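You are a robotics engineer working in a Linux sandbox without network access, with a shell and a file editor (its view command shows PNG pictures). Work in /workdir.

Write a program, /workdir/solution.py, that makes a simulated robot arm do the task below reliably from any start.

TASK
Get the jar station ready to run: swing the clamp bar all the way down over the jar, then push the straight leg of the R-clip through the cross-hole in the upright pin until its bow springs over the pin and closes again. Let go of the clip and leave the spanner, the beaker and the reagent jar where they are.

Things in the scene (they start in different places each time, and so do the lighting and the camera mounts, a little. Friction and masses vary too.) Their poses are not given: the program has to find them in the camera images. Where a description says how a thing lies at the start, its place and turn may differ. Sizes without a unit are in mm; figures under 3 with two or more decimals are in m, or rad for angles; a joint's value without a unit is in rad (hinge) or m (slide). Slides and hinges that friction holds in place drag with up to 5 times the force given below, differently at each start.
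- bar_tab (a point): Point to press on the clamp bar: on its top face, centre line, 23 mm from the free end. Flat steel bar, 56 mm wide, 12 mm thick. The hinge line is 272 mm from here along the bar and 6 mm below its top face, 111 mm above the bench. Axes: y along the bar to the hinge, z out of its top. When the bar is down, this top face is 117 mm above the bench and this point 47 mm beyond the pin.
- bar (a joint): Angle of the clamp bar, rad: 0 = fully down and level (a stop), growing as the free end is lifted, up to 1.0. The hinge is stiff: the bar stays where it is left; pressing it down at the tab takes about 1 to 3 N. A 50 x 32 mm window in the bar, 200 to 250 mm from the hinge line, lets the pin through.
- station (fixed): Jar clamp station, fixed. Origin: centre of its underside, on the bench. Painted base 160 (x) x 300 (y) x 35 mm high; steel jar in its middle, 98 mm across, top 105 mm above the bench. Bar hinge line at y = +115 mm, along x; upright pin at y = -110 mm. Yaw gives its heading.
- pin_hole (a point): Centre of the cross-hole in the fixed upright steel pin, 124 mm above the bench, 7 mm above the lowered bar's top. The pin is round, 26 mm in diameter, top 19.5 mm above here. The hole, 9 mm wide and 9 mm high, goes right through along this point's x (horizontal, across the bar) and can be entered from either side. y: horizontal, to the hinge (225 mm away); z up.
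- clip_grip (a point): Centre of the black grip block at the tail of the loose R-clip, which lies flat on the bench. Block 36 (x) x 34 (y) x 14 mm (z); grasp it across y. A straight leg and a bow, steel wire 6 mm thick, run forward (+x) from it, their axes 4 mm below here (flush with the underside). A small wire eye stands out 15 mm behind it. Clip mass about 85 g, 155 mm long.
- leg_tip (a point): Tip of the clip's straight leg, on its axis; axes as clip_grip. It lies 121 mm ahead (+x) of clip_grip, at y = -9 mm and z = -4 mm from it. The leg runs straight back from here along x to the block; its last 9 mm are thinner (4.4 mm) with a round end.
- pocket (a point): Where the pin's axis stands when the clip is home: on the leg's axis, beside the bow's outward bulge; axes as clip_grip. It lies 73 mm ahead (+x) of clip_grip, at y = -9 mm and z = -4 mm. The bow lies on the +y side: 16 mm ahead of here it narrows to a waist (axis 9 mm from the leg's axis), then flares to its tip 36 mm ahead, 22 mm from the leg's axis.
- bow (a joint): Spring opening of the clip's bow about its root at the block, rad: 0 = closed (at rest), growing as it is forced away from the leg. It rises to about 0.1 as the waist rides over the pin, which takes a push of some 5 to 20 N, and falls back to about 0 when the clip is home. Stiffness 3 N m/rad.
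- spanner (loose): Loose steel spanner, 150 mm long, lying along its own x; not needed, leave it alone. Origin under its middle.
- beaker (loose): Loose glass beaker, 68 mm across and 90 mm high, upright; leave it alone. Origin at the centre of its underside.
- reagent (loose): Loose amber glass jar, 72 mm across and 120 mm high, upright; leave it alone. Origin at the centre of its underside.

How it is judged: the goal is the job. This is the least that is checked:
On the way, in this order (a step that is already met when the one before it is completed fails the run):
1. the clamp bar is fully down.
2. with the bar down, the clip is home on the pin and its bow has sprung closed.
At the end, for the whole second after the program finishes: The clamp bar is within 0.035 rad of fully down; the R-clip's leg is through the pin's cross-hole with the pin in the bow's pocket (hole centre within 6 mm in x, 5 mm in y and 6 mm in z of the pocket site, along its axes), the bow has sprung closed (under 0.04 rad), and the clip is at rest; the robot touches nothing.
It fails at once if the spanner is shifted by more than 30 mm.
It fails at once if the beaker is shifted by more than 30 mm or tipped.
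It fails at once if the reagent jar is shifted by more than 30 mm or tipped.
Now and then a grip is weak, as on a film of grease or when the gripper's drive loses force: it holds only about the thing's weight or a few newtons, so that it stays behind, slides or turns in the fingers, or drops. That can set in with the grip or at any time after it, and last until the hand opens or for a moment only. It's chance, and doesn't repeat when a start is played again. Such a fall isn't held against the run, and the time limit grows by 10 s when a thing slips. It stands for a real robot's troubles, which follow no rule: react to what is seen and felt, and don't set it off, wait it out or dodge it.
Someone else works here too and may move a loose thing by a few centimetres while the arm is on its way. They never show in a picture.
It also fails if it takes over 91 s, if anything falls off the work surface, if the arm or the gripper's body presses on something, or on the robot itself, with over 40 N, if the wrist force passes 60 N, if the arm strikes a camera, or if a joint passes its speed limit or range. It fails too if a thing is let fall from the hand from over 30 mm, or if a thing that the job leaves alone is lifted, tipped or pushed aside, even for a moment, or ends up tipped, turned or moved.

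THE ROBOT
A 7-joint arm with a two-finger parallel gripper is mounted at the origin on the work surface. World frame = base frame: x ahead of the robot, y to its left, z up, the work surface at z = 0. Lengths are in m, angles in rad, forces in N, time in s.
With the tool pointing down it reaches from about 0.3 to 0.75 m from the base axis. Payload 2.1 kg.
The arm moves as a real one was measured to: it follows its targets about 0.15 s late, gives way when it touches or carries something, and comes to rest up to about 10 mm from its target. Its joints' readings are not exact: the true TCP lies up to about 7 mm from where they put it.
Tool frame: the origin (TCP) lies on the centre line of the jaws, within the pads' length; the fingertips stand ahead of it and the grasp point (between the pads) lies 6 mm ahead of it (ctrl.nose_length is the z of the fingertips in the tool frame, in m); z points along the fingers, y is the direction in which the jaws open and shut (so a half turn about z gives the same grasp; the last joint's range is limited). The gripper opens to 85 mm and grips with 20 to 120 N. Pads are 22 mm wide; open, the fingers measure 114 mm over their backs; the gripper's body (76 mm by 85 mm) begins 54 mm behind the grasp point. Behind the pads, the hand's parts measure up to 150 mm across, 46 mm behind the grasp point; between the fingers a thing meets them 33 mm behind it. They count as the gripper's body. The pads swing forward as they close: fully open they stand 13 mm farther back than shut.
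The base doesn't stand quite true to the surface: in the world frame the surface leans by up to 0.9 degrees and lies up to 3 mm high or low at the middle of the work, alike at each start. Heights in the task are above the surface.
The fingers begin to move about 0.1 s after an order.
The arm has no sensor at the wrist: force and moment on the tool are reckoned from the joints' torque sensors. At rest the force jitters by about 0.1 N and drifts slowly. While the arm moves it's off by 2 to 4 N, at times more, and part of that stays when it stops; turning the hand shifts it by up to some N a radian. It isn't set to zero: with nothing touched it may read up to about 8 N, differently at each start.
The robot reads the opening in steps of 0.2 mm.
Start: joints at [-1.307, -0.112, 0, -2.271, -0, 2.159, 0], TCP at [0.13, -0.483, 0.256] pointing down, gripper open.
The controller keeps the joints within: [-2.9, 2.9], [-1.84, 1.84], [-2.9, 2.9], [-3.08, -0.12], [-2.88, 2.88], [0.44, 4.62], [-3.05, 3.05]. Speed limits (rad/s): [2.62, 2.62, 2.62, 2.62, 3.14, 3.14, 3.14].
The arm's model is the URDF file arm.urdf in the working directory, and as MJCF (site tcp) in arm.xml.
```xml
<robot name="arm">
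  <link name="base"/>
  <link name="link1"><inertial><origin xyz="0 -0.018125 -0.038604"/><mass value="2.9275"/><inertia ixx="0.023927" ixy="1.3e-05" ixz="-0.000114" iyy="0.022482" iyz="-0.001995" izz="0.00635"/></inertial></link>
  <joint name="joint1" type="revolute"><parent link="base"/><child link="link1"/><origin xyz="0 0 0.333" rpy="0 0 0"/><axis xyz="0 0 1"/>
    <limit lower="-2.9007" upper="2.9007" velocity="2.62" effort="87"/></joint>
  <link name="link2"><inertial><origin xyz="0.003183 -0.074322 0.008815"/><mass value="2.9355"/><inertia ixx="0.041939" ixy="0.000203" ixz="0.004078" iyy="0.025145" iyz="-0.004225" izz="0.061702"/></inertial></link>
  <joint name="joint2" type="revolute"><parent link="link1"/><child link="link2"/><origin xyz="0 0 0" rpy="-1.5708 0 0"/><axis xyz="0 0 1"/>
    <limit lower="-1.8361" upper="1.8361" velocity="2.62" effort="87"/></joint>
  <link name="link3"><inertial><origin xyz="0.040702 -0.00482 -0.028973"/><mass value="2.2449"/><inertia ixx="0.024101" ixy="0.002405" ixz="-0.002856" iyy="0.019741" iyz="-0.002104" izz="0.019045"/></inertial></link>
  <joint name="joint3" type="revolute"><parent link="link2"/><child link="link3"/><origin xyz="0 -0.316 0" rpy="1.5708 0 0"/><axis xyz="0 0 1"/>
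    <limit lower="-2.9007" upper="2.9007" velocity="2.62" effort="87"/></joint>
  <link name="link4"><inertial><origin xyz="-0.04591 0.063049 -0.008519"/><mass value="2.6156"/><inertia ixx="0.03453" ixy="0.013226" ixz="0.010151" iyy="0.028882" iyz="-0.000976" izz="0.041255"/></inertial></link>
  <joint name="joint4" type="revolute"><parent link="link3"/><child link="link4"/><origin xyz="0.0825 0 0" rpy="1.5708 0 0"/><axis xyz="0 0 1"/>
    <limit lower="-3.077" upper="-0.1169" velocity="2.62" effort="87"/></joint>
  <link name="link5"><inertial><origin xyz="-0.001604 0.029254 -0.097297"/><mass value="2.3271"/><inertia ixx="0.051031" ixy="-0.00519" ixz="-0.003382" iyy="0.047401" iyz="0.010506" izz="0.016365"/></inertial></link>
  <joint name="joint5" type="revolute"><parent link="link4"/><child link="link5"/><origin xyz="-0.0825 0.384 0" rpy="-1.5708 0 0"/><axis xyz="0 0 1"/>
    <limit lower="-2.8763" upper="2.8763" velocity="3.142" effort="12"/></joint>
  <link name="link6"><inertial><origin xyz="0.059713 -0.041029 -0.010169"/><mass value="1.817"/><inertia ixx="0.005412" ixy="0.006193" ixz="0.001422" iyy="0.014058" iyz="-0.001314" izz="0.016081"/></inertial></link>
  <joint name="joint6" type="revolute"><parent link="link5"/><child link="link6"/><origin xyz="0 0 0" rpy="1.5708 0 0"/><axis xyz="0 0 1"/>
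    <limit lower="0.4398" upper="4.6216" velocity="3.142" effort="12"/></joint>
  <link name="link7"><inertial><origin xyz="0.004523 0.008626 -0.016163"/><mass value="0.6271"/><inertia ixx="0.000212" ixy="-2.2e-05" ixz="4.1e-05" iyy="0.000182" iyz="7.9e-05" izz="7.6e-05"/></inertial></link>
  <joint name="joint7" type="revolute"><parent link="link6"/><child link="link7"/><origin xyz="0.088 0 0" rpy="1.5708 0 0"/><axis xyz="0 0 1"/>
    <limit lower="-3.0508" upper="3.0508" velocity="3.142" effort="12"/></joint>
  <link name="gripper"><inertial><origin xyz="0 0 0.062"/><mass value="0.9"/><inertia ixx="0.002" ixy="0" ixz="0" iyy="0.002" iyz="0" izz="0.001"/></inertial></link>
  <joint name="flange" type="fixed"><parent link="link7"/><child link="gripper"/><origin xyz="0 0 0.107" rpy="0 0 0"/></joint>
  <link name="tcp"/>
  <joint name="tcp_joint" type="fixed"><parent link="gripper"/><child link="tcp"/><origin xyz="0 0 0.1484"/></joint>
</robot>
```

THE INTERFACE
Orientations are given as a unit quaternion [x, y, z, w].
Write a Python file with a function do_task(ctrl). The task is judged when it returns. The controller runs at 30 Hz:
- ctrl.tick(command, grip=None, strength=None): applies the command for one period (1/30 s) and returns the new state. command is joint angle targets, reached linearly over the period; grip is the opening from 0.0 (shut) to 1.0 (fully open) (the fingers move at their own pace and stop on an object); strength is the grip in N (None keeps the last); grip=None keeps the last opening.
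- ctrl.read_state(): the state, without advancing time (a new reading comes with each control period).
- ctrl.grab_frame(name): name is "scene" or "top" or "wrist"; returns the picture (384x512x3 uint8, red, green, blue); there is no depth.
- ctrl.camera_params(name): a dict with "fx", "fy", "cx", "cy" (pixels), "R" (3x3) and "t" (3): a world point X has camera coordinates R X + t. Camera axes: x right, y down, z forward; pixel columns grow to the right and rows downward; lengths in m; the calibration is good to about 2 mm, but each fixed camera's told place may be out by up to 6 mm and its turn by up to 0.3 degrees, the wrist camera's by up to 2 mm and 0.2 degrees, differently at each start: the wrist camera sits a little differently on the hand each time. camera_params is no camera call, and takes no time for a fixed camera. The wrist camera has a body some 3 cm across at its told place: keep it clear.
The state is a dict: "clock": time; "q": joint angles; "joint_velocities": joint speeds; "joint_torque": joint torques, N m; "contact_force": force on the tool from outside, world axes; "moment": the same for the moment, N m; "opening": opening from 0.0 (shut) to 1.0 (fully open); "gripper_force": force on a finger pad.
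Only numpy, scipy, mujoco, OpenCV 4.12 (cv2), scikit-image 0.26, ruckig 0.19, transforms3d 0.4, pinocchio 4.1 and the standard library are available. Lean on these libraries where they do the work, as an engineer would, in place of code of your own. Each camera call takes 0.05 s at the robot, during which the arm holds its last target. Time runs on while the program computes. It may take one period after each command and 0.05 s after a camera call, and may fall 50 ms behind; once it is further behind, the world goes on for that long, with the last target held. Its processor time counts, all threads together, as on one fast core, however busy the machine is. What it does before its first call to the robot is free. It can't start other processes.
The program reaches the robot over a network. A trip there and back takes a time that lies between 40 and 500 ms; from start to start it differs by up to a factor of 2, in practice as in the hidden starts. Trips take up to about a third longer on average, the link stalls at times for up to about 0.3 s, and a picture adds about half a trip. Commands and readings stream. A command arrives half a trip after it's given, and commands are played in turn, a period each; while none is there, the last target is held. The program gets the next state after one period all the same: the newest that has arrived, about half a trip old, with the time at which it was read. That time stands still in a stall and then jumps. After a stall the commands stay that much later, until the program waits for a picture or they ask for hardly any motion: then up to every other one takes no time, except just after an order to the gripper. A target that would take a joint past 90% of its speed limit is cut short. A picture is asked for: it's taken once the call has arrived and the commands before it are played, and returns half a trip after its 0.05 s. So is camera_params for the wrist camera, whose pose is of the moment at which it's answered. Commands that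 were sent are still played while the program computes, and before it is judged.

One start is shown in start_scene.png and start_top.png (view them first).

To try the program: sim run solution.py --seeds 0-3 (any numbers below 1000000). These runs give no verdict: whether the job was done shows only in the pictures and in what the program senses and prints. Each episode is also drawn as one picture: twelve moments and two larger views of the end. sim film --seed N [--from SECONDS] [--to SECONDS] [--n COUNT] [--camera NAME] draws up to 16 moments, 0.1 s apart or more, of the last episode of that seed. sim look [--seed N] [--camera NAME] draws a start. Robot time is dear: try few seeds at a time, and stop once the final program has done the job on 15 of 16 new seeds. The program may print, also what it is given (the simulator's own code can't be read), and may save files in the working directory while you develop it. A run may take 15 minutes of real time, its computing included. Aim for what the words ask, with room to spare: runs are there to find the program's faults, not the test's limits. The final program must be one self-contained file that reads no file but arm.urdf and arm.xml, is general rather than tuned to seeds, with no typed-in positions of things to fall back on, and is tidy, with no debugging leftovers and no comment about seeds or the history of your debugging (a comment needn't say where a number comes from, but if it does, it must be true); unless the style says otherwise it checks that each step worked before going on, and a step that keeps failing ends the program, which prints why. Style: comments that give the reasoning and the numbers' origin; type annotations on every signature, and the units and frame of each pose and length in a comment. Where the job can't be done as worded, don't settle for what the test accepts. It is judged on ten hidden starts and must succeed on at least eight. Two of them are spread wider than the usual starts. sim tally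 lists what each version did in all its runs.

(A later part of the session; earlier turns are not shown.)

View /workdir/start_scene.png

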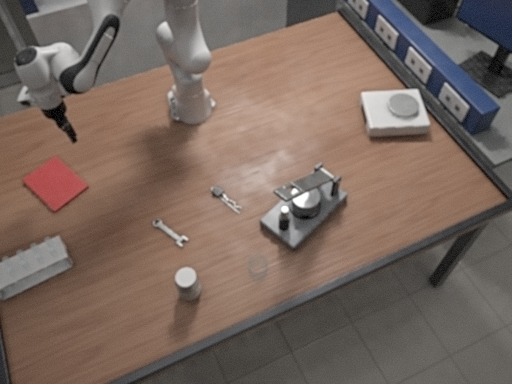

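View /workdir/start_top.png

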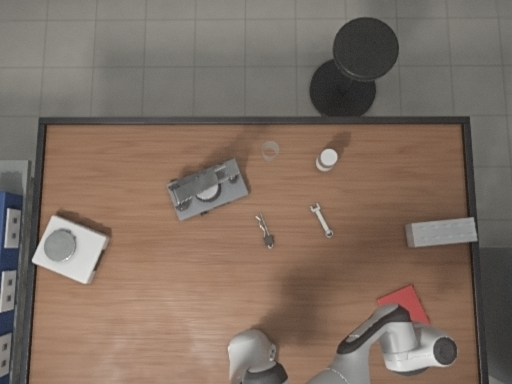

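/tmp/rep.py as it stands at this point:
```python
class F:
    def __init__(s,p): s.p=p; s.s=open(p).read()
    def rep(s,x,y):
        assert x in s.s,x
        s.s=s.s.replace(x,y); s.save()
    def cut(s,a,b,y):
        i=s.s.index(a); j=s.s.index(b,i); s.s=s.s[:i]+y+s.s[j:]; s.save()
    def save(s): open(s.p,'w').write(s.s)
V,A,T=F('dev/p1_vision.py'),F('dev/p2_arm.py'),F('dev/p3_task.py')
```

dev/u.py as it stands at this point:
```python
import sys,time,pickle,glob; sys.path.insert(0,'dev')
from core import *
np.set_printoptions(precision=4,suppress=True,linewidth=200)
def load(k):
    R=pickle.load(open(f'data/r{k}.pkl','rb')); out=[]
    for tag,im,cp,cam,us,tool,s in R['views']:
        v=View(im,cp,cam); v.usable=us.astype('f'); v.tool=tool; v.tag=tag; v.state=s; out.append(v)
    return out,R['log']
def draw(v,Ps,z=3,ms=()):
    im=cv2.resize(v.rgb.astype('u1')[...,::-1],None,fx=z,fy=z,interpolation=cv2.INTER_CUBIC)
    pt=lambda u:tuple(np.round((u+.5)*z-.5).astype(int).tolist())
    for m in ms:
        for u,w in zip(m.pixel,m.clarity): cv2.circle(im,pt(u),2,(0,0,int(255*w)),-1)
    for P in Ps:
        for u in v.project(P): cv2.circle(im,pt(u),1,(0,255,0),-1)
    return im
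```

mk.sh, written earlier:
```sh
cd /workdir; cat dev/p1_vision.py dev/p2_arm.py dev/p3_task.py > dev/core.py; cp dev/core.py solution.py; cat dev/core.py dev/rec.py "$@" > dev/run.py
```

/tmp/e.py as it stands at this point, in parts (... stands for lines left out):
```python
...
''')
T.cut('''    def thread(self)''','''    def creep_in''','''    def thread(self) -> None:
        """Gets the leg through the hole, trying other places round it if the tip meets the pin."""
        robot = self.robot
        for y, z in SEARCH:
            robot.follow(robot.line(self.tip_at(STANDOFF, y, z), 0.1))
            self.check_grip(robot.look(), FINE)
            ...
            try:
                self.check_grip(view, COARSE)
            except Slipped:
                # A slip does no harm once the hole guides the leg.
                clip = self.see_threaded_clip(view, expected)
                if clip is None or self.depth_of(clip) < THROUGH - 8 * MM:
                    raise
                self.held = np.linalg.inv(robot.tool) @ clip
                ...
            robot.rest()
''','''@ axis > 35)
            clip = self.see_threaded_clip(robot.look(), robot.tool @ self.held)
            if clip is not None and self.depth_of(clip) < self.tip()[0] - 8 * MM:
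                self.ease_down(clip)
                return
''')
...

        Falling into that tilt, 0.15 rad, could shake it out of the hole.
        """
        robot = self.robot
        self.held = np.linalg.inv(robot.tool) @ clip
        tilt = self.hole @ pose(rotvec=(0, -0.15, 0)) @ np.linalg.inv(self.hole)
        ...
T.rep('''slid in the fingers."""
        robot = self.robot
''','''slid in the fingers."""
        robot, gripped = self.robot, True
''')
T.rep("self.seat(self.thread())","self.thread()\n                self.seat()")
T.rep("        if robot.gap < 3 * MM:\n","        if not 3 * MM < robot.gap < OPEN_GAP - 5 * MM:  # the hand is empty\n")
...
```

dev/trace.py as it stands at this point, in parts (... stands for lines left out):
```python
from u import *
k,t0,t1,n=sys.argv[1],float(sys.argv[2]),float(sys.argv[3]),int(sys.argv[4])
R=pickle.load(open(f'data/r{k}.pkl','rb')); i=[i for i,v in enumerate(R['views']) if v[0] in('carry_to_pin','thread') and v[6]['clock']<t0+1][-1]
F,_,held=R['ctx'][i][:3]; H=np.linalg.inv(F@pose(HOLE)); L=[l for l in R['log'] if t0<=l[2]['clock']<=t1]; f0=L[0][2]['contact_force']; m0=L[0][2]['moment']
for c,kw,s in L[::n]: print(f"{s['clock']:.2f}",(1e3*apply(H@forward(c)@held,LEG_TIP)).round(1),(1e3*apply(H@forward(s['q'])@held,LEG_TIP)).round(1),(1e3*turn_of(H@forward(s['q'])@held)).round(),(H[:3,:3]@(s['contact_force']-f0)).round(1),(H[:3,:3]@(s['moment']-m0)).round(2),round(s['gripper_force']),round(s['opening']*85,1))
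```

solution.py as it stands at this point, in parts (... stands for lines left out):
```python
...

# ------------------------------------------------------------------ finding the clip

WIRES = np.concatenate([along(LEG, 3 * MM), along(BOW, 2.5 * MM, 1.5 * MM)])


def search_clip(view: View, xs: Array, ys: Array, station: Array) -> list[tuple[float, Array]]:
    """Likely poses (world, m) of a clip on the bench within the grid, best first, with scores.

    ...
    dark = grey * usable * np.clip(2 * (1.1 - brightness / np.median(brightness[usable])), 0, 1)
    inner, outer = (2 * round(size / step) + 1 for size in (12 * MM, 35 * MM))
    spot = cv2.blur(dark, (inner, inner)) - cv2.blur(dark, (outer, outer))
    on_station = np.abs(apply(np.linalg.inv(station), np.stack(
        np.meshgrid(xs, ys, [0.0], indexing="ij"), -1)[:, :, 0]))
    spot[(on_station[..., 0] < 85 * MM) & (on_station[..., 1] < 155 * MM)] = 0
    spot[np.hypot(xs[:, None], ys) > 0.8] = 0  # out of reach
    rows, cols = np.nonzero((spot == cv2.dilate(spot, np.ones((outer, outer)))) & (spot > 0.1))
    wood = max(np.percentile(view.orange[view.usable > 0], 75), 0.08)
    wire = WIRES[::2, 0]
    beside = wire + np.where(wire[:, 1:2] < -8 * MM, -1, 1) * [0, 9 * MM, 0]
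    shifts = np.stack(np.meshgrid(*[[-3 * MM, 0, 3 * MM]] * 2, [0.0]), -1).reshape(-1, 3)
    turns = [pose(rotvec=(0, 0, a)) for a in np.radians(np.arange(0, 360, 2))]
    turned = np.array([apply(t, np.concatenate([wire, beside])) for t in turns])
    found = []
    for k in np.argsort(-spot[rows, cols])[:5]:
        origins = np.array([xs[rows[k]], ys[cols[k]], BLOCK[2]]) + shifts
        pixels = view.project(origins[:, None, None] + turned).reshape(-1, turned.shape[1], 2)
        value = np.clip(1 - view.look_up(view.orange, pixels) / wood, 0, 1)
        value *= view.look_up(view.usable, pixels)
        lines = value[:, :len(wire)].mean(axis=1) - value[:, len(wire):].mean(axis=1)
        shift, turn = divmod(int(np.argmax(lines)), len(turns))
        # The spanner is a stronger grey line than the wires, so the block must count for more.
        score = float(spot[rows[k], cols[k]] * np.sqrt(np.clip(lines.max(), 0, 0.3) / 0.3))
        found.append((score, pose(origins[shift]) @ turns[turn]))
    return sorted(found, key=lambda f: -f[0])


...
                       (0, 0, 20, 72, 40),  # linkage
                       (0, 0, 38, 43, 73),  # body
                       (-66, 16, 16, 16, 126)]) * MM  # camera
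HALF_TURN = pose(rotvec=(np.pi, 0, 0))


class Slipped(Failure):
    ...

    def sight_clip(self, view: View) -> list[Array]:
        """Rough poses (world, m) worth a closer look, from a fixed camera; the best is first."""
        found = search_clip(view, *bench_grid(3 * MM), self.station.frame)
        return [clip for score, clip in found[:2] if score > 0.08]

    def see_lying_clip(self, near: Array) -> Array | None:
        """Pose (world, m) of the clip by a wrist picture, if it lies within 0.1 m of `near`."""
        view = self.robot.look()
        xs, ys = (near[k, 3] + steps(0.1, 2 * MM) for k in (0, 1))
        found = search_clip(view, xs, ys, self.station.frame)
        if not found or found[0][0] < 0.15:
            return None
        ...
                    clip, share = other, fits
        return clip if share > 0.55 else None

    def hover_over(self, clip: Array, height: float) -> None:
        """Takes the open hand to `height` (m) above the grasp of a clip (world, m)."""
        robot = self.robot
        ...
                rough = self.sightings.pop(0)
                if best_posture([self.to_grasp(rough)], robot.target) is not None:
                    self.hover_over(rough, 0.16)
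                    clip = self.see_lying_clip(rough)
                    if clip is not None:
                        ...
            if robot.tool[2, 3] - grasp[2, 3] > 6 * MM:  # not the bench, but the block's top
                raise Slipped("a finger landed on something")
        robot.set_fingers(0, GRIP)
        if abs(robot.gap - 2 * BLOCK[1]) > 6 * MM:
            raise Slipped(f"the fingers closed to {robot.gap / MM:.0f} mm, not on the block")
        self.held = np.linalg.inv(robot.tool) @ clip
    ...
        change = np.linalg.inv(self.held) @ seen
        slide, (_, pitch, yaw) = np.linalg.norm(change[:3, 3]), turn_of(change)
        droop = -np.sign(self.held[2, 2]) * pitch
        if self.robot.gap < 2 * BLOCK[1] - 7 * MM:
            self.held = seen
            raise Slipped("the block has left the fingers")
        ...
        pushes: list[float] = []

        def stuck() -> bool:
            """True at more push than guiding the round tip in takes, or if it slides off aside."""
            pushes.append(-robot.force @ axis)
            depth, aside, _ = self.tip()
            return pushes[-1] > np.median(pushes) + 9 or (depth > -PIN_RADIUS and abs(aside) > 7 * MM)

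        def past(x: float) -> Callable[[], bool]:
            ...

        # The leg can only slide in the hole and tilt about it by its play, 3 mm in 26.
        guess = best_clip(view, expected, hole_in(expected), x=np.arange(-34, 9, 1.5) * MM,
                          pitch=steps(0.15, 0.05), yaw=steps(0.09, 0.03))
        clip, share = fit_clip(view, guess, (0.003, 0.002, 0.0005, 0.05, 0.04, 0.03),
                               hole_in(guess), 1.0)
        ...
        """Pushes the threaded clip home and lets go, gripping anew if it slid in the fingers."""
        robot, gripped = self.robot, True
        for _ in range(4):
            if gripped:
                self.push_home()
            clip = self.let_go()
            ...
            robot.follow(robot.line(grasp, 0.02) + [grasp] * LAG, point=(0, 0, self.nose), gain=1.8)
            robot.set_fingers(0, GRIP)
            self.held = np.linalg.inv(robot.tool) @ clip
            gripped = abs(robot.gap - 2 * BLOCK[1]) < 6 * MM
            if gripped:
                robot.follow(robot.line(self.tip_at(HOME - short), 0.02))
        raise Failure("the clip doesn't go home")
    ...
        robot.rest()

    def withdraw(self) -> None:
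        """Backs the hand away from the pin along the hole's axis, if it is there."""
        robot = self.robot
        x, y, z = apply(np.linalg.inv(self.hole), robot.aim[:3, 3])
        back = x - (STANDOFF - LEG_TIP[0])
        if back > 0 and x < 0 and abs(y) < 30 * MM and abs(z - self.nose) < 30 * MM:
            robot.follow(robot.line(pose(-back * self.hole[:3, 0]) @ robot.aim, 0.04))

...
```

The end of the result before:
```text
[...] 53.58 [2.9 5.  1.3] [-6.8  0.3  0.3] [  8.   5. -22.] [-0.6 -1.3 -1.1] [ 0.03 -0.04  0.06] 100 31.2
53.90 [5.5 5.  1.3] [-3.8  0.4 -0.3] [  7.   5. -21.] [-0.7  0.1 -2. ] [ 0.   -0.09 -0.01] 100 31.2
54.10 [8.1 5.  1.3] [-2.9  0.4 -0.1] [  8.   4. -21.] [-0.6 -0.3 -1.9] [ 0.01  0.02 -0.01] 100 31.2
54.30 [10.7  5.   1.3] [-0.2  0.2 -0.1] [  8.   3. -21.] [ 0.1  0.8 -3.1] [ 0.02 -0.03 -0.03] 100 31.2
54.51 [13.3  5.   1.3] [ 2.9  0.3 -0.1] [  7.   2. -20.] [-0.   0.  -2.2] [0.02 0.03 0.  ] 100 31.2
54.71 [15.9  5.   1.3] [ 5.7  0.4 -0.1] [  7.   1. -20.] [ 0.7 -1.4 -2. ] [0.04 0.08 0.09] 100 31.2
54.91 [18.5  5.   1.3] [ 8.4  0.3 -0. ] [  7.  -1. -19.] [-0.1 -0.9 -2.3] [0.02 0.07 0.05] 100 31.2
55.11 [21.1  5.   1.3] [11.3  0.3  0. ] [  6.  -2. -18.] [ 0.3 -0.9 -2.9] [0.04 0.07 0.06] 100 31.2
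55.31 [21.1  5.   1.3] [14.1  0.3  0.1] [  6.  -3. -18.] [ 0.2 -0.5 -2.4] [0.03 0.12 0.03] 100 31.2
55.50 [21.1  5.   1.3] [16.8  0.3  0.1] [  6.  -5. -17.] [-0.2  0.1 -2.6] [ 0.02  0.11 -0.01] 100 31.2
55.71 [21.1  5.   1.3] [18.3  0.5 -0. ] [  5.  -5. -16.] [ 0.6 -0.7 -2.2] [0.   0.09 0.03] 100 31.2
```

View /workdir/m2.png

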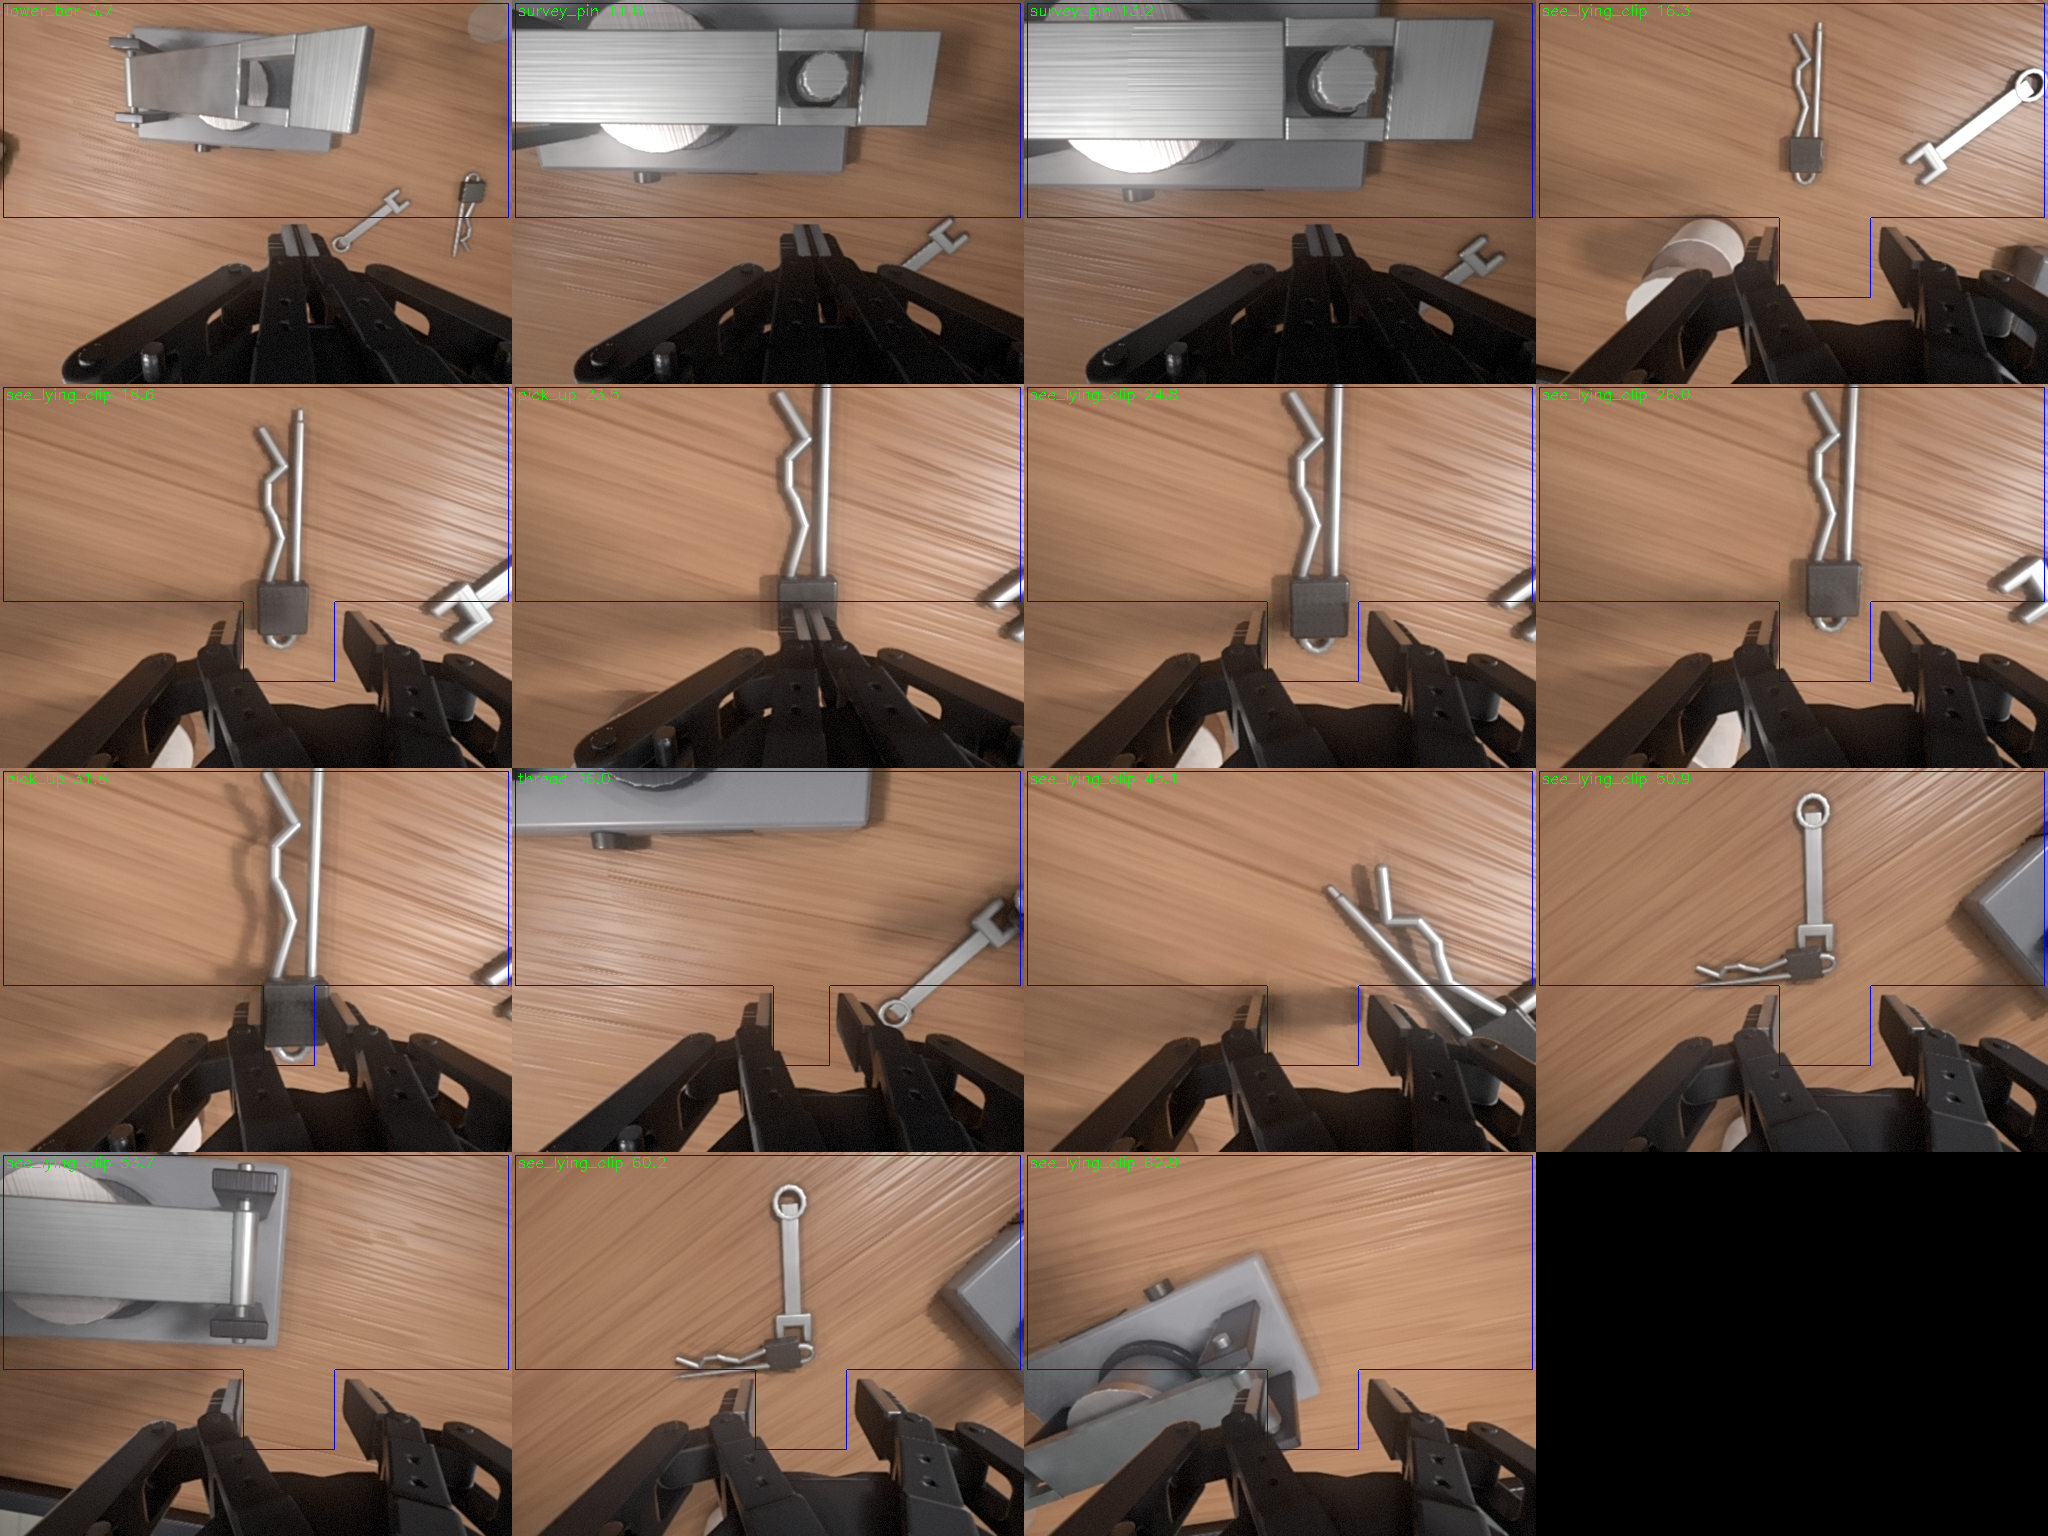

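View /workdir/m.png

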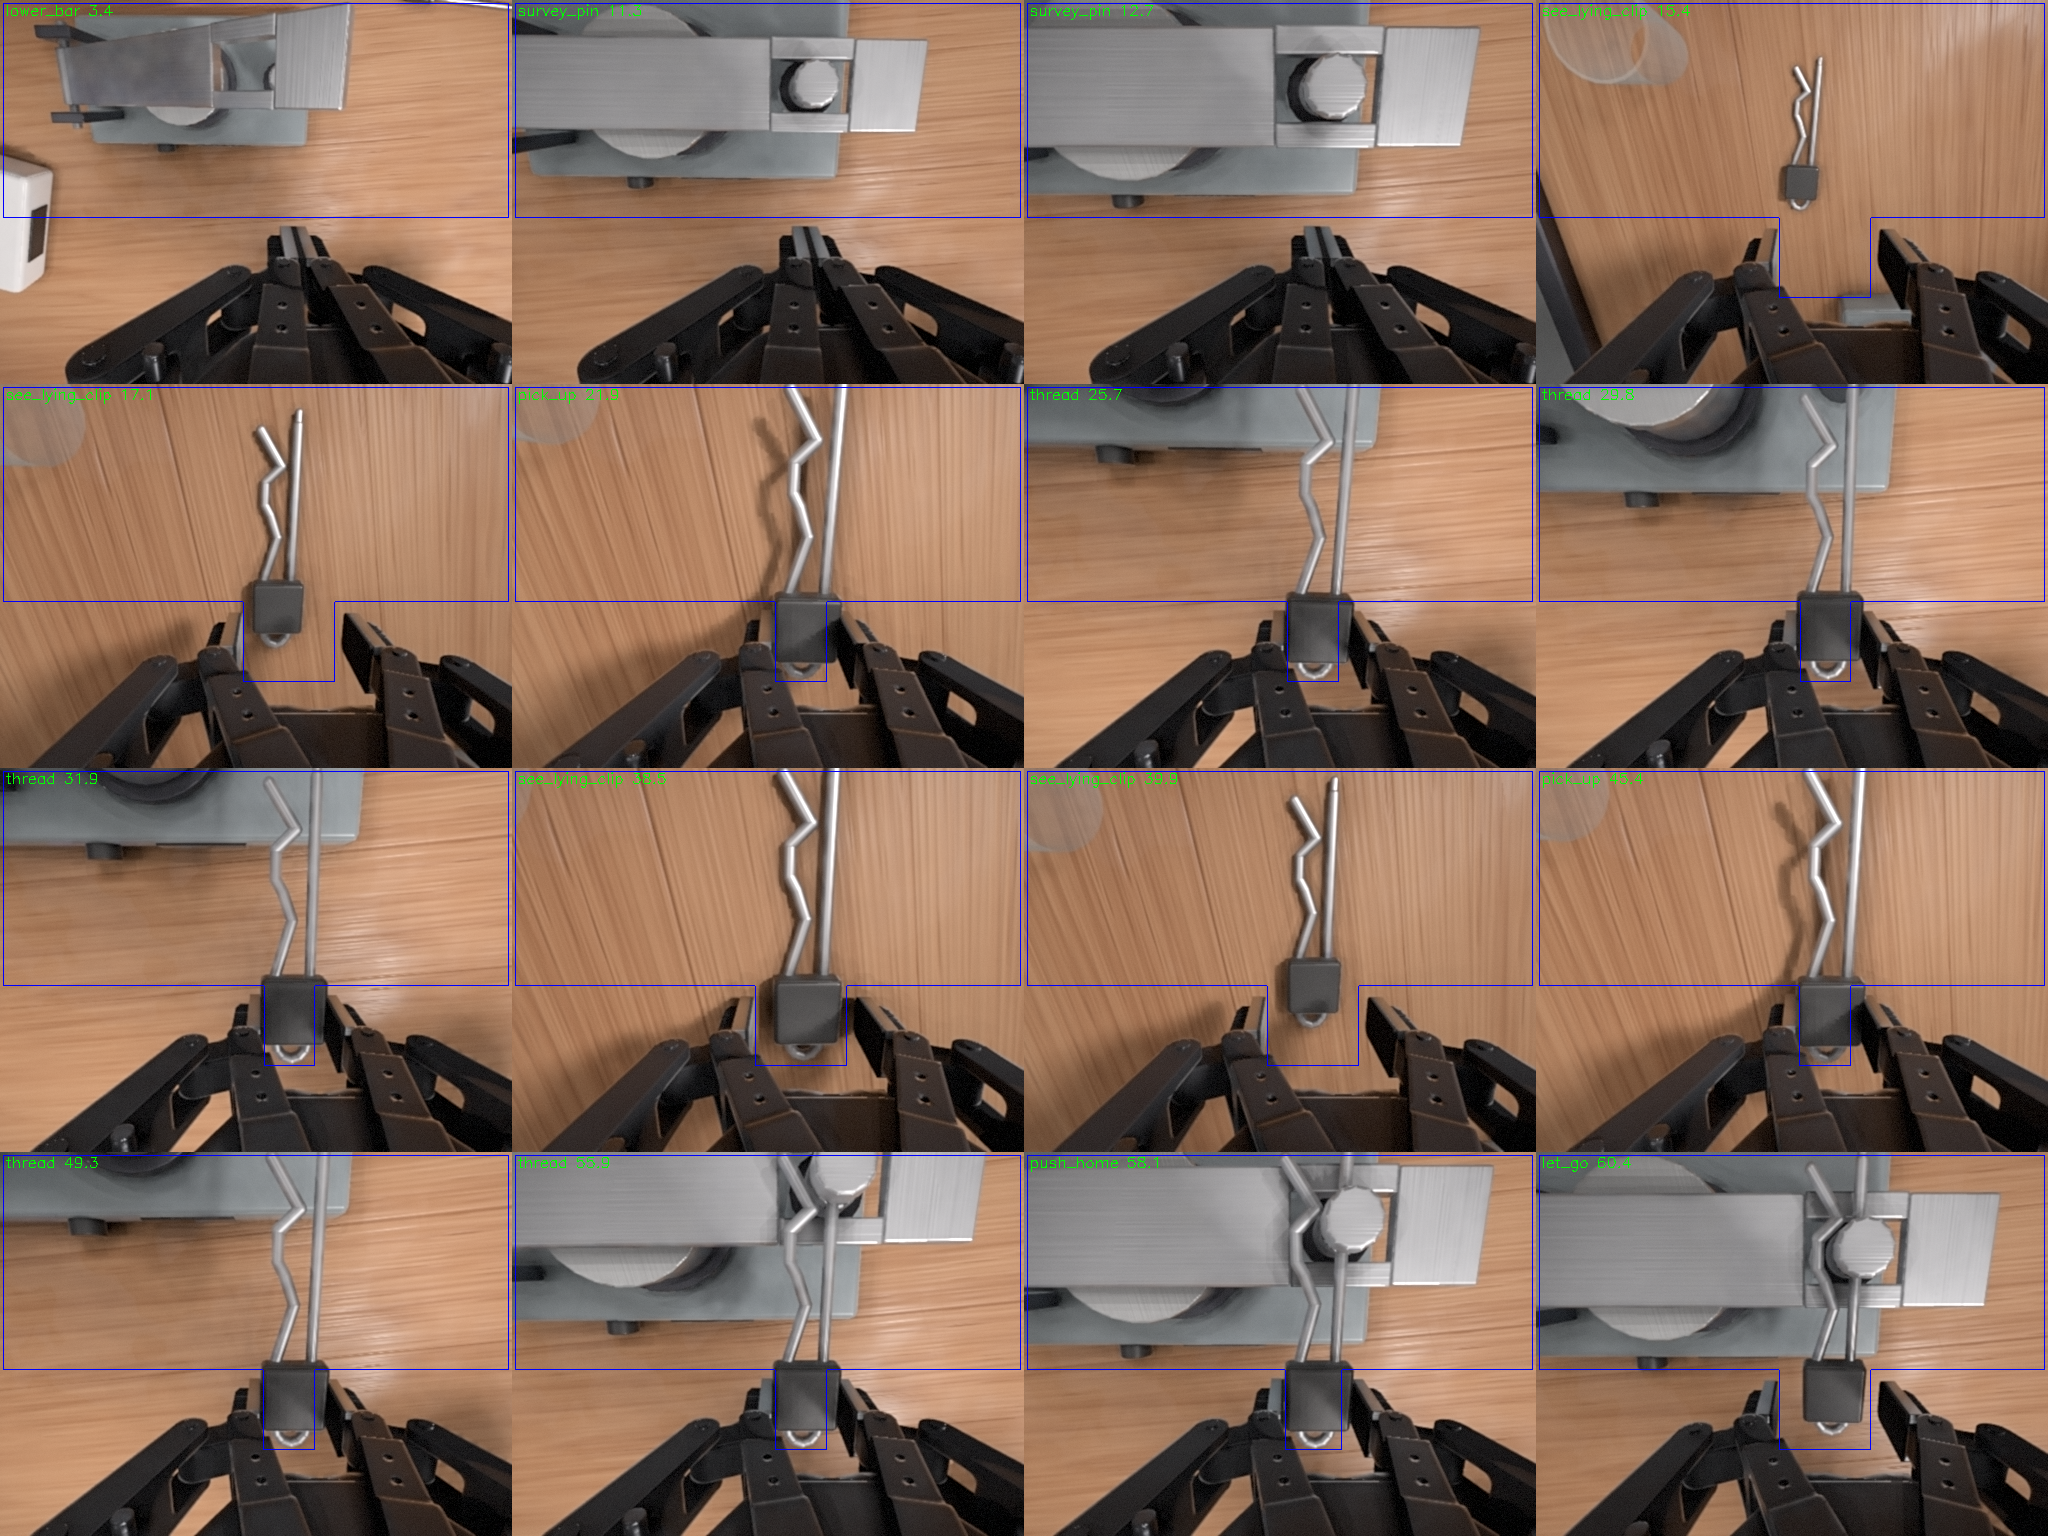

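```bash
cd /workdir && cat > /tmp/e.py <<'E'
from rep import *
V.rep("def search_clip(view: View, xs: Array, ys: Array, station: Array) ->","def search_clip(view: View, xs: Array, ys: Array, station: Station) ->")
V.cut("    on_station = np.abs(","    wood = max(np.percentile(view.orange",'''    rows, cols = np.nonzero((spot == cv2.dilate(spot, np.ones((outer, outer)))) & (spot > 0.1)
                            & (np.hypot(xs[:, None], ys) < 0.8))  # the rest is out of reach
    if not len(rows):
        return []
    # The station has dark spots of its own.
    to_station = np.linalg.inv(station.frame)
    clear = unhidden(apply(to_station, np.c_[xs[rows], ys[cols], np.full(len(rows), 2 * BLOCK[2])]),
                     apply(to_station, view.camera[:3, 3]), station.angle)
    rows, cols = rows[clear], cols[clear]
''')
V.cut("        shift, turn = divmod","    return sorted(found",'''        lines = lines.reshape(len(shifts), len(turns))
        # The spanner is a stronger grey line than the wires. So the block must count for more,
        # and the next best heading is kept too, in case the clip lies against the spanner.
        for _ in range(2):
            shift, turn = np.unravel_index(np.argmax(lines), lines.shape)
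            score = spot[rows[k], cols[k]] * np.sqrt(np.clip(lines.max(), 0, 0.3) / 0.3)
            found.append((float(score), pose(origins[shift]) @ turns[turn]))
            lines[:, np.arange(turn - 15, turn + 16) % len(turns)] = 0
''')
V.s+='''

def fit_lying_clip(view: View, found: Array) -> tuple[Array, float]:
    """As `fit_clip`, from a pose (world, m) that `search_clip` gave for a wrist picture."""
    # The search is misled by the block's sides and shadow by up to about 8 mm.
    rough = best_clip(view, found, x=steps(9 * MM, 1.5 * MM), y=steps(4.5 * MM, 1.5 * MM),
                      z=steps(6 * MM, 6 * MM), yaw=steps(0.06, 0.02))
    clip, share = fit_clip(view, rough, (0.005, 0.005, 0.005, 0.002, 0.002, 0.05))
    # After a drop it may lie with its wires up on something, or upside down.
    for side in (rough, found @ HALF_TURN):
        if share < 0.85:
            guess = best_clip(view, side, x=steps(8 * MM, 2 * MM), y=steps(3 * MM, 3 * MM),
                              pitch=steps(0.6, 0.1), yaw=steps(0.15, 0.025))
            other, fits = fit_clip(view, guess, (0.005, 0.005, 0.003, 0.02, 0.02, 0.05))
            if fits > share + 0.1:
                clip, share = other, fits
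    return clip, share
'''
V.rep("WIRES = np.concatenate([along(LEG","HALF_TURN = pose(rotvec=(np.pi, 0, 0))  # lays a clip on its back\nWIRES = np.concatenate([along(LEG")
T.rep("HALF_TURN = pose(rotvec=(np.pi, 0, 0))\n","")
T.rep("*bench_grid(3 * MM), self.station.frame)","*bench_grid(3 * MM), self.station)")
T.rep("found[:2] if","found[:3] if")
T.cut("        found = search_clip(view, xs, ys, self","    def hover_over",'''        best, best_share = None, 0.55
        for score, found in search_clip(view, xs, ys, self.station)[:3]:
            if score > 0.15 and best_share < 0.7:
                clip, share = fit_lying_clip(view, found)
                if share > best_share:
                    best, best_share = clip, share
        return best

''')
T.rep('''    def rise(''','''    @property
    def gripping(self) -> bool:
        """Whether the pads are on the block; at full grip their give makes it read 3 mm less."""
        return bool(abs(self.robot.gap - 2 * BLOCK[1]) < 6 * MM)

    def rise(''')
T.rep("if abs(robot.gap - 2 * BLOCK[1]) > 6 * MM:","if not self.gripping:")
T.rep("if self.robot.gap < 2 * BLOCK[1] - 7 * MM:","if not self.gripping:")
T.rep('''                # A slip does no harm once the hole guides the leg.
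''','''                # A slip does no harm once the hole holds the leg.
''')
T.rep("                if clip is None or self.depth_of(clip) < THROUGH - 8 * MM:","                least = THROUGH - 8 * MM if self.gripping else 3 * MM - PIN_RADIUS\n                if clip is None or self.depth_of(clip) < least:")
T.rep('''            return pushes[-1] > np.median(pushes) + 9 or (depth > -PIN_RADIUS and abs(aside) > 7 * MM)''',
'''            return (pushes[-1] > np.median(pushes) + 9 or not self.gripping
                    or (depth > -PIN_RADIUS and abs(aside) > 7 * MM))''')
T.rep("takes, or if it slides off aside.","takes, or if it is lost or aside.")
T.rep('''            if clip is not None and self.depth_of(clip) < self.tip()[0] - 8 * MM:
''','''            if not self.gripping:
                return
            if clip is not None and self.depth_of(clip) < self.tip()[0] - 8 * MM:
''')
T.rep("        robot, gripped = self.robot, True\n","        robot = self.robot\n")
T.rep("            gripped = abs(robot.gap - 2 * BLOCK[1]) < 6 * MM\n","")
T.rep("if gripped:","if self.gripping:")
T.rep("pitch=steps(0.15, 0.05), yaw=steps(0.09, 0.03))","pitch=steps(0.2, 0.05), yaw=steps(0.09, 0.03))")
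T.rep("        if back > 0 and x < 0 and abs(y) < 30 * MM and abs(z - self.nose) < 30 * MM:","        at_pin = back > 0 > x and abs(y) < 30 * MM and abs(z - self.nose) < 30 * MM\n        if at_pin and 3 * MM < robot.gap < OPEN_GAP - 5 * MM:")
T.rep("hole's axis, if it is there.","hole's axis, if it holds the clip there.")
E
PYTHONPATH=/tmp python /tmp/e.py; sh dev/mk.sh; cat > dev/t13.py <<'E'
from u import *
np.set_printoptions(precision=3)
for k in sys.argv[1:]:
    R=pickle.load(open(f'data/r{k}.pkl','rb')); V,_=load(k); j=Job.__new__(Job); print(k)
    for i,(n,im,cp,cam) in enumerate(R['fixed']):
        v=View(im,cp,cam); st=Station(*R['ctx'][0 if i<2 else -1][:2])
        if i!=1: print('  ',n,[(round(s,2),c[:2,3],round(heading_of(c),2)) for s,c in search_clip(v,*bench_grid(.003),st)[:4]])
    for v,c in zip(V,R['ctx']):
        if v.tag=='see_lying_clip':
            j.station=Station(*c[:2]); j.robot=type('R',(),dict(look=lambda s:v))(); t=time.process_time(); o=j.see_lying_clip(c[4]['near'])
            print('     ',round(v.state['clock'],1),None if o is None else (o[:3,3],round(heading_of(o),2),o[2,:3]),round(time.process_time()-t,2))
E
python dev/t13.py 191000 211796 281241 229113 317506 41078 230515
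```

```bash
cd /workdir && cat > dev/t14.py <<'E'
from u import *
for k,t0,t1 in (('191000',21.3,23.6),('281241',24.8,27.2),('281241',35.4,37.6)):
    R=pickle.load(open(f'data/r{k}.pkl','rb')); print(k)
    for c,kw,s in [l for l in R['log'] if t0<=l[2]['clock']<=t1][::3]: print(f"{s['clock']:.2f} z{1e3*forward(s['q'])[2,3]:.1f} F{s['contact_force'][2]:.1f} g{s['gripper_force']:.0f} {s['opening']*85:.1f}",end=' | ')
    print()
E
python dev/t14.py
```

```text
191000
   top [(0.47, array([ 0.575, -0.192]), -2.86), (0.24, array([ 0.569, -0.195]), 0.42), (0.14, array([0.53 , 0.252]), 1.54), (0.13, array([0.53 , 0.258]), -1.15)]
   top [(0.49, array([ 0.53 , -0.096]), 2.51), (0.47, array([ 0.536, -0.102]), -1.95), (0.13, array([0.53 , 0.252]), 1.54), (0.13, array([ 0.5  , -0.186]), 1.15)]
   scene [(0.55, array([ 0.524, -0.093]), 2.51), (0.55, array([ 0.53 , -0.096]), -2.02), (0.2, array([ 0.494, -0.177]), 1.22), (0.14, array([ 0.665, -0.279]), 3.04)]
      16.3 (array([ 0.55 , -0.207,  0.014]), -2.86, array([0., 0., 1.])) 0.49
      18.6 (array([ 0.551, -0.206,  0.013]), -2.86, array([0., 0., 1.])) 0.49
      24.8 (array([ 0.558, -0.208,  0.013]), -2.83, array([0., 0., 1.])) 0.55
      26.0 (array([ 0.558, -0.208,  0.013]), -2.83, array([0., 0., 1.])) 0.45
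      45.1 None 0.07
      50.9 (array([ 0.538, -0.111,  0.009]), -2.05, array([ 0.006,  0.008, -1.   ])) 6.31
      53.7 None 0.05
      60.2 (array([ 0.539, -0.111,  0.007]), -2.08, array([ 0.099,  0.001, -0.995])) 6.28
      62.9 None 0.05
211796
   top [(0.37, array([ 0.497, -0.18 ]), 0.98), (0.17, array([ 0.5  , -0.177]), -2.16), (0.11, array([0.479, 0.174]), 1.36), (0.1, array([ 0.395, -0.288]), -0.07)]
   top [(0.4, array([0.383, 0.009]), 0.28), (0.18, array([0.389, 0.012]), -2.86), (0.11, array([0.479, 0.174]), 1.36), (0.1, array([ 0.395, -0.288]), -0.07)]
      18.1 (array([ 0.502, -0.188,  0.011]), 0.96, array([-0., -0.,  1.])) 0.55
      20.0 (array([ 0.502, -0.186,  0.009]), 0.96, array([ 0., -0.,  1.])) 0.55
      48.8 (array([0.388, 0.003, 0.013]), 0.22, array([0., 0., 1.])) 0.54
      50.6 (array([0.389, 0.006, 0.013]), 0.25, array([ 0.296, -0.011,  0.955])) 1.77
      59.7 (array([0.388, 0.006, 0.014]), 0.25, array([ 0.222, -0.005,  0.975])) 1.74
      61.2 (array([0.39 , 0.004, 0.012]), 0.27, array([ 0.299, -0.009,  0.954])) 1.94
281241
   top [(0.5, array([ 0.446, -0.072]), -0.63), (0.26, array([ 0.446, -0.069]), 0.94), (0.13, array([0.359, 0.603]), 2.69), (0.12, array([0.311, 0.621]), -0.24)]
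      16.8 (array([ 0.457, -0.061,  0.012]), -0.64, array([0., 0., 1.])) 0.56
      20.9 (array([ 0.457, -0.056,  0.013]), -0.64, array([ 0., -0.,  1.])) 0.59
      28.4 (array([ 0.465, -0.043,  0.013]), -0.69, array([-0.,  0.,  1.])) 2.85
      32.3 (array([ 0.466, -0.043,  0.013]), -0.69, array([0., 0., 1.])) 3.46
      40.2 (array([ 0.469, -0.04 ,  0.012]), -0.7, array([ 0., -0.,  1.])) 0.57
      45.5 (array([ 0.469, -0.043,  0.011]), -0.7, array([0., 0., 1.])) 0.47
229113
   top [(0.49, array([0.617, 0.033]), -1.75), (0.21, array([0.614, 0.03 ]), 0.77), (0.11, array([ 0.521, -0.342]), 3.0), (0.11, array([ 0.596, -0.042]), 1.33)]
      15.4 (array([0.631, 0.031, 0.012]), -1.79, array([-0.,  0.,  1.])) 0.5
      17.1 (array([0.63 , 0.033, 0.01 ]), -1.79, array([0., 0., 1.])) 0.47
      38.5 (array([0.62 , 0.029, 0.01 ]), -1.77, array([0., 0., 1.])) 0.65
      39.9 (array([0.621, 0.029, 0.009]), -1.77, array([ 0., -0.,  1.])) 0.61
317506
   top [(0.42, array([ 0.557, -0.081]), 1.08), (0.25, array([ 0.551, -0.075]), 2.37), (0.12, array([ 0.695, -0.276]), -0.91), (0.11, array([0.377, 0.081]), 0.98)]
      14.4 (array([ 0.537, -0.071,  0.006]), 1.02, array([ 0., -0.,  1.])) 0.53
      16.9 (array([ 0.537, -0.07 ,  0.008]), 1.03, array([0., 0., 1.])) 0.55
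41078
   top [(0.51, array([ 0.572, -0.054]), -1.29), (0.26, array([ 0.572, -0.051]), 1.08), (0.14, array([ 0.722, -0.294]), -0.59), (0.1, array([ 0.722, -0.294]), -0.03)]
      16.6 (array([ 0.56 , -0.075,  0.008]), -1.33, array([-0., -0.,  1.])) 0.54
      19.0 (array([ 0.561, -0.074,  0.01 ]), -1.32, array([ 0., -0.,  1.])) 0.56
      36.2 (array([ 0.554, -0.074,  0.01 ]), -1.37, array([0., 0., 1.])) 0.65
      37.9 (array([ 0.554, -0.075,  0.01 ]), -1.37, array([0., 0., 1.])) 0.56
230515
   top [(0.38, array([ 0.596, -0.039]), 0.24), (0.2, array([ 0.596, -0.036]), -2.83), (0.11, array([ 0.668, -0.018]), -2.83), (0.09, array([0.308, 0.63 ]), -0.03)]
      28.9 (array([ 0.6  , -0.051,  0.009]), 0.19, array([ 0., -0.,  1.])) 0.63
      32.3 (array([ 0.599, -0.052,  0.011]), 0.2, array([0., 0., 1.])) 0.61
```

```text
191000
21.31 z34.7 F-1.7 g0 52.0 | 21.41 z32.8 F-1.4 g0 52.0 | 21.51 z31.2 F-1.8 g0 52.0 | 21.61 z30.3 F-1.6 g0 52.0 | 21.71 z30.1 F-1.7 g0 52.0 | 21.81 z30.2 F-1.8 g0 51.4 | 21.91 z30.3 F-1.8 g0 37.7 | 22.01 z31.4 F-2.5 g100 31.2 | 22.11 z31.2 F-0.5 g101 31.2 | 22.21 z31.2 F-1.4 g48 32.6 | 22.31 z31.0 F-1.2 g7 33.6 | 22.41 z31.0 F-1.5 g6 33.8 | 22.51 z31.0 F-1.8 g6 33.8 | 22.61 z31.3 F-2.6 g6 33.8 | 22.71 z32.8 F-2.6 g6 33.8 | 22.81 z37.0 F-1.4 g5 33.8 | 22.90 z42.9 F-1.7 g5 33.6 | 23.01 z49.6 F-0.9 g0 18.8 | 23.11 z52.5 F-1.3 g0 2.7 | 23.21 z52.4 F-1.9 g0 0.0 | 23.30 z52.0 F-1.4 g0 0.0 | 
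281241
24.82 z34.8 F1.1 g0 52.0 | 24.92 z33.7 F0.8 g0 52.0 | 25.02 z33.1 F1.1 g0 52.0 | 25.12 z32.9 F0.8 g0 52.0 | 25.23 z32.9 F1.1 g0 50.7 | 25.32 z32.9 F1.2 g0 37.7 | 25.43 z33.8 F0.2 g99 30.3 | 25.52 z33.6 F3.1 g99 30.3 | 25.62 z33.6 F0.1 g33 32.6 | 25.72 z33.4 F0.9 g2 33.8 | 25.82 z33.3 F0.6 g2 33.8 | 25.93 z33.3 F0.6 g2 33.8 | 26.02 z33.6 F0.1 g2 33.8 | 26.06 z34.1 F0.5 g2 33.8 | 26.06 z34.1 F0.5 g2 33.8 | 26.32 z44.9 F0.8 g0 21.0 | 26.42 z46.1 F0.8 g0 4.9 | 26.52 z48.5 F0.5 g0 0.0 | 26.62 z50.8 F-0.3 g0 0.0 | 26.72 z51.5 F-0.0 g0 0.0 | 26.82 z51.6 F-0.4 g0 0.0 | 27.20 z51.5 F0.0 g0 0.0 | 
281241
35.43 z33.8 F1.6 g0 52.0 | 35.52 z33.1 F1.7 g0 52.0 | 35.63 z32.8 F1.2 g0 52.0 | 35.73 z32.8 F1.3 g0 52.0 | 35.83 z32.8 F1.3 g0 50.7 | 35.93 z32.8 F2.4 g1 36.3 | 36.03 z33.7 F1.3 g99 30.3 | 36.12 z33.5 F3.9 g99 30.3 | 36.23 z33.5 F3.7 g99 30.3 | 36.33 z33.5 F3.8 g99 30.3 | 36.43 z33.5 F3.7 g99 30.3 | 36.53 z33.5 F3.8 g99 30.3 | 36.63 z33.7 F0.5 g99 30.3 | 36.73 z35.7 F1.1 g97 30.3 | 36.83 z40.3 F0.2 g11 33.4 | 36.93 z45.9 F2.4 g99 29.1 | 37.03 z49.4 F0.2 g99 28.9 | 37.13 z50.7 F-0.1 g99 28.9 | 37.23 z50.6 F-0.7 g99 28.9 | 37.33 z50.6 F-1.3 g99 28.9 |
```

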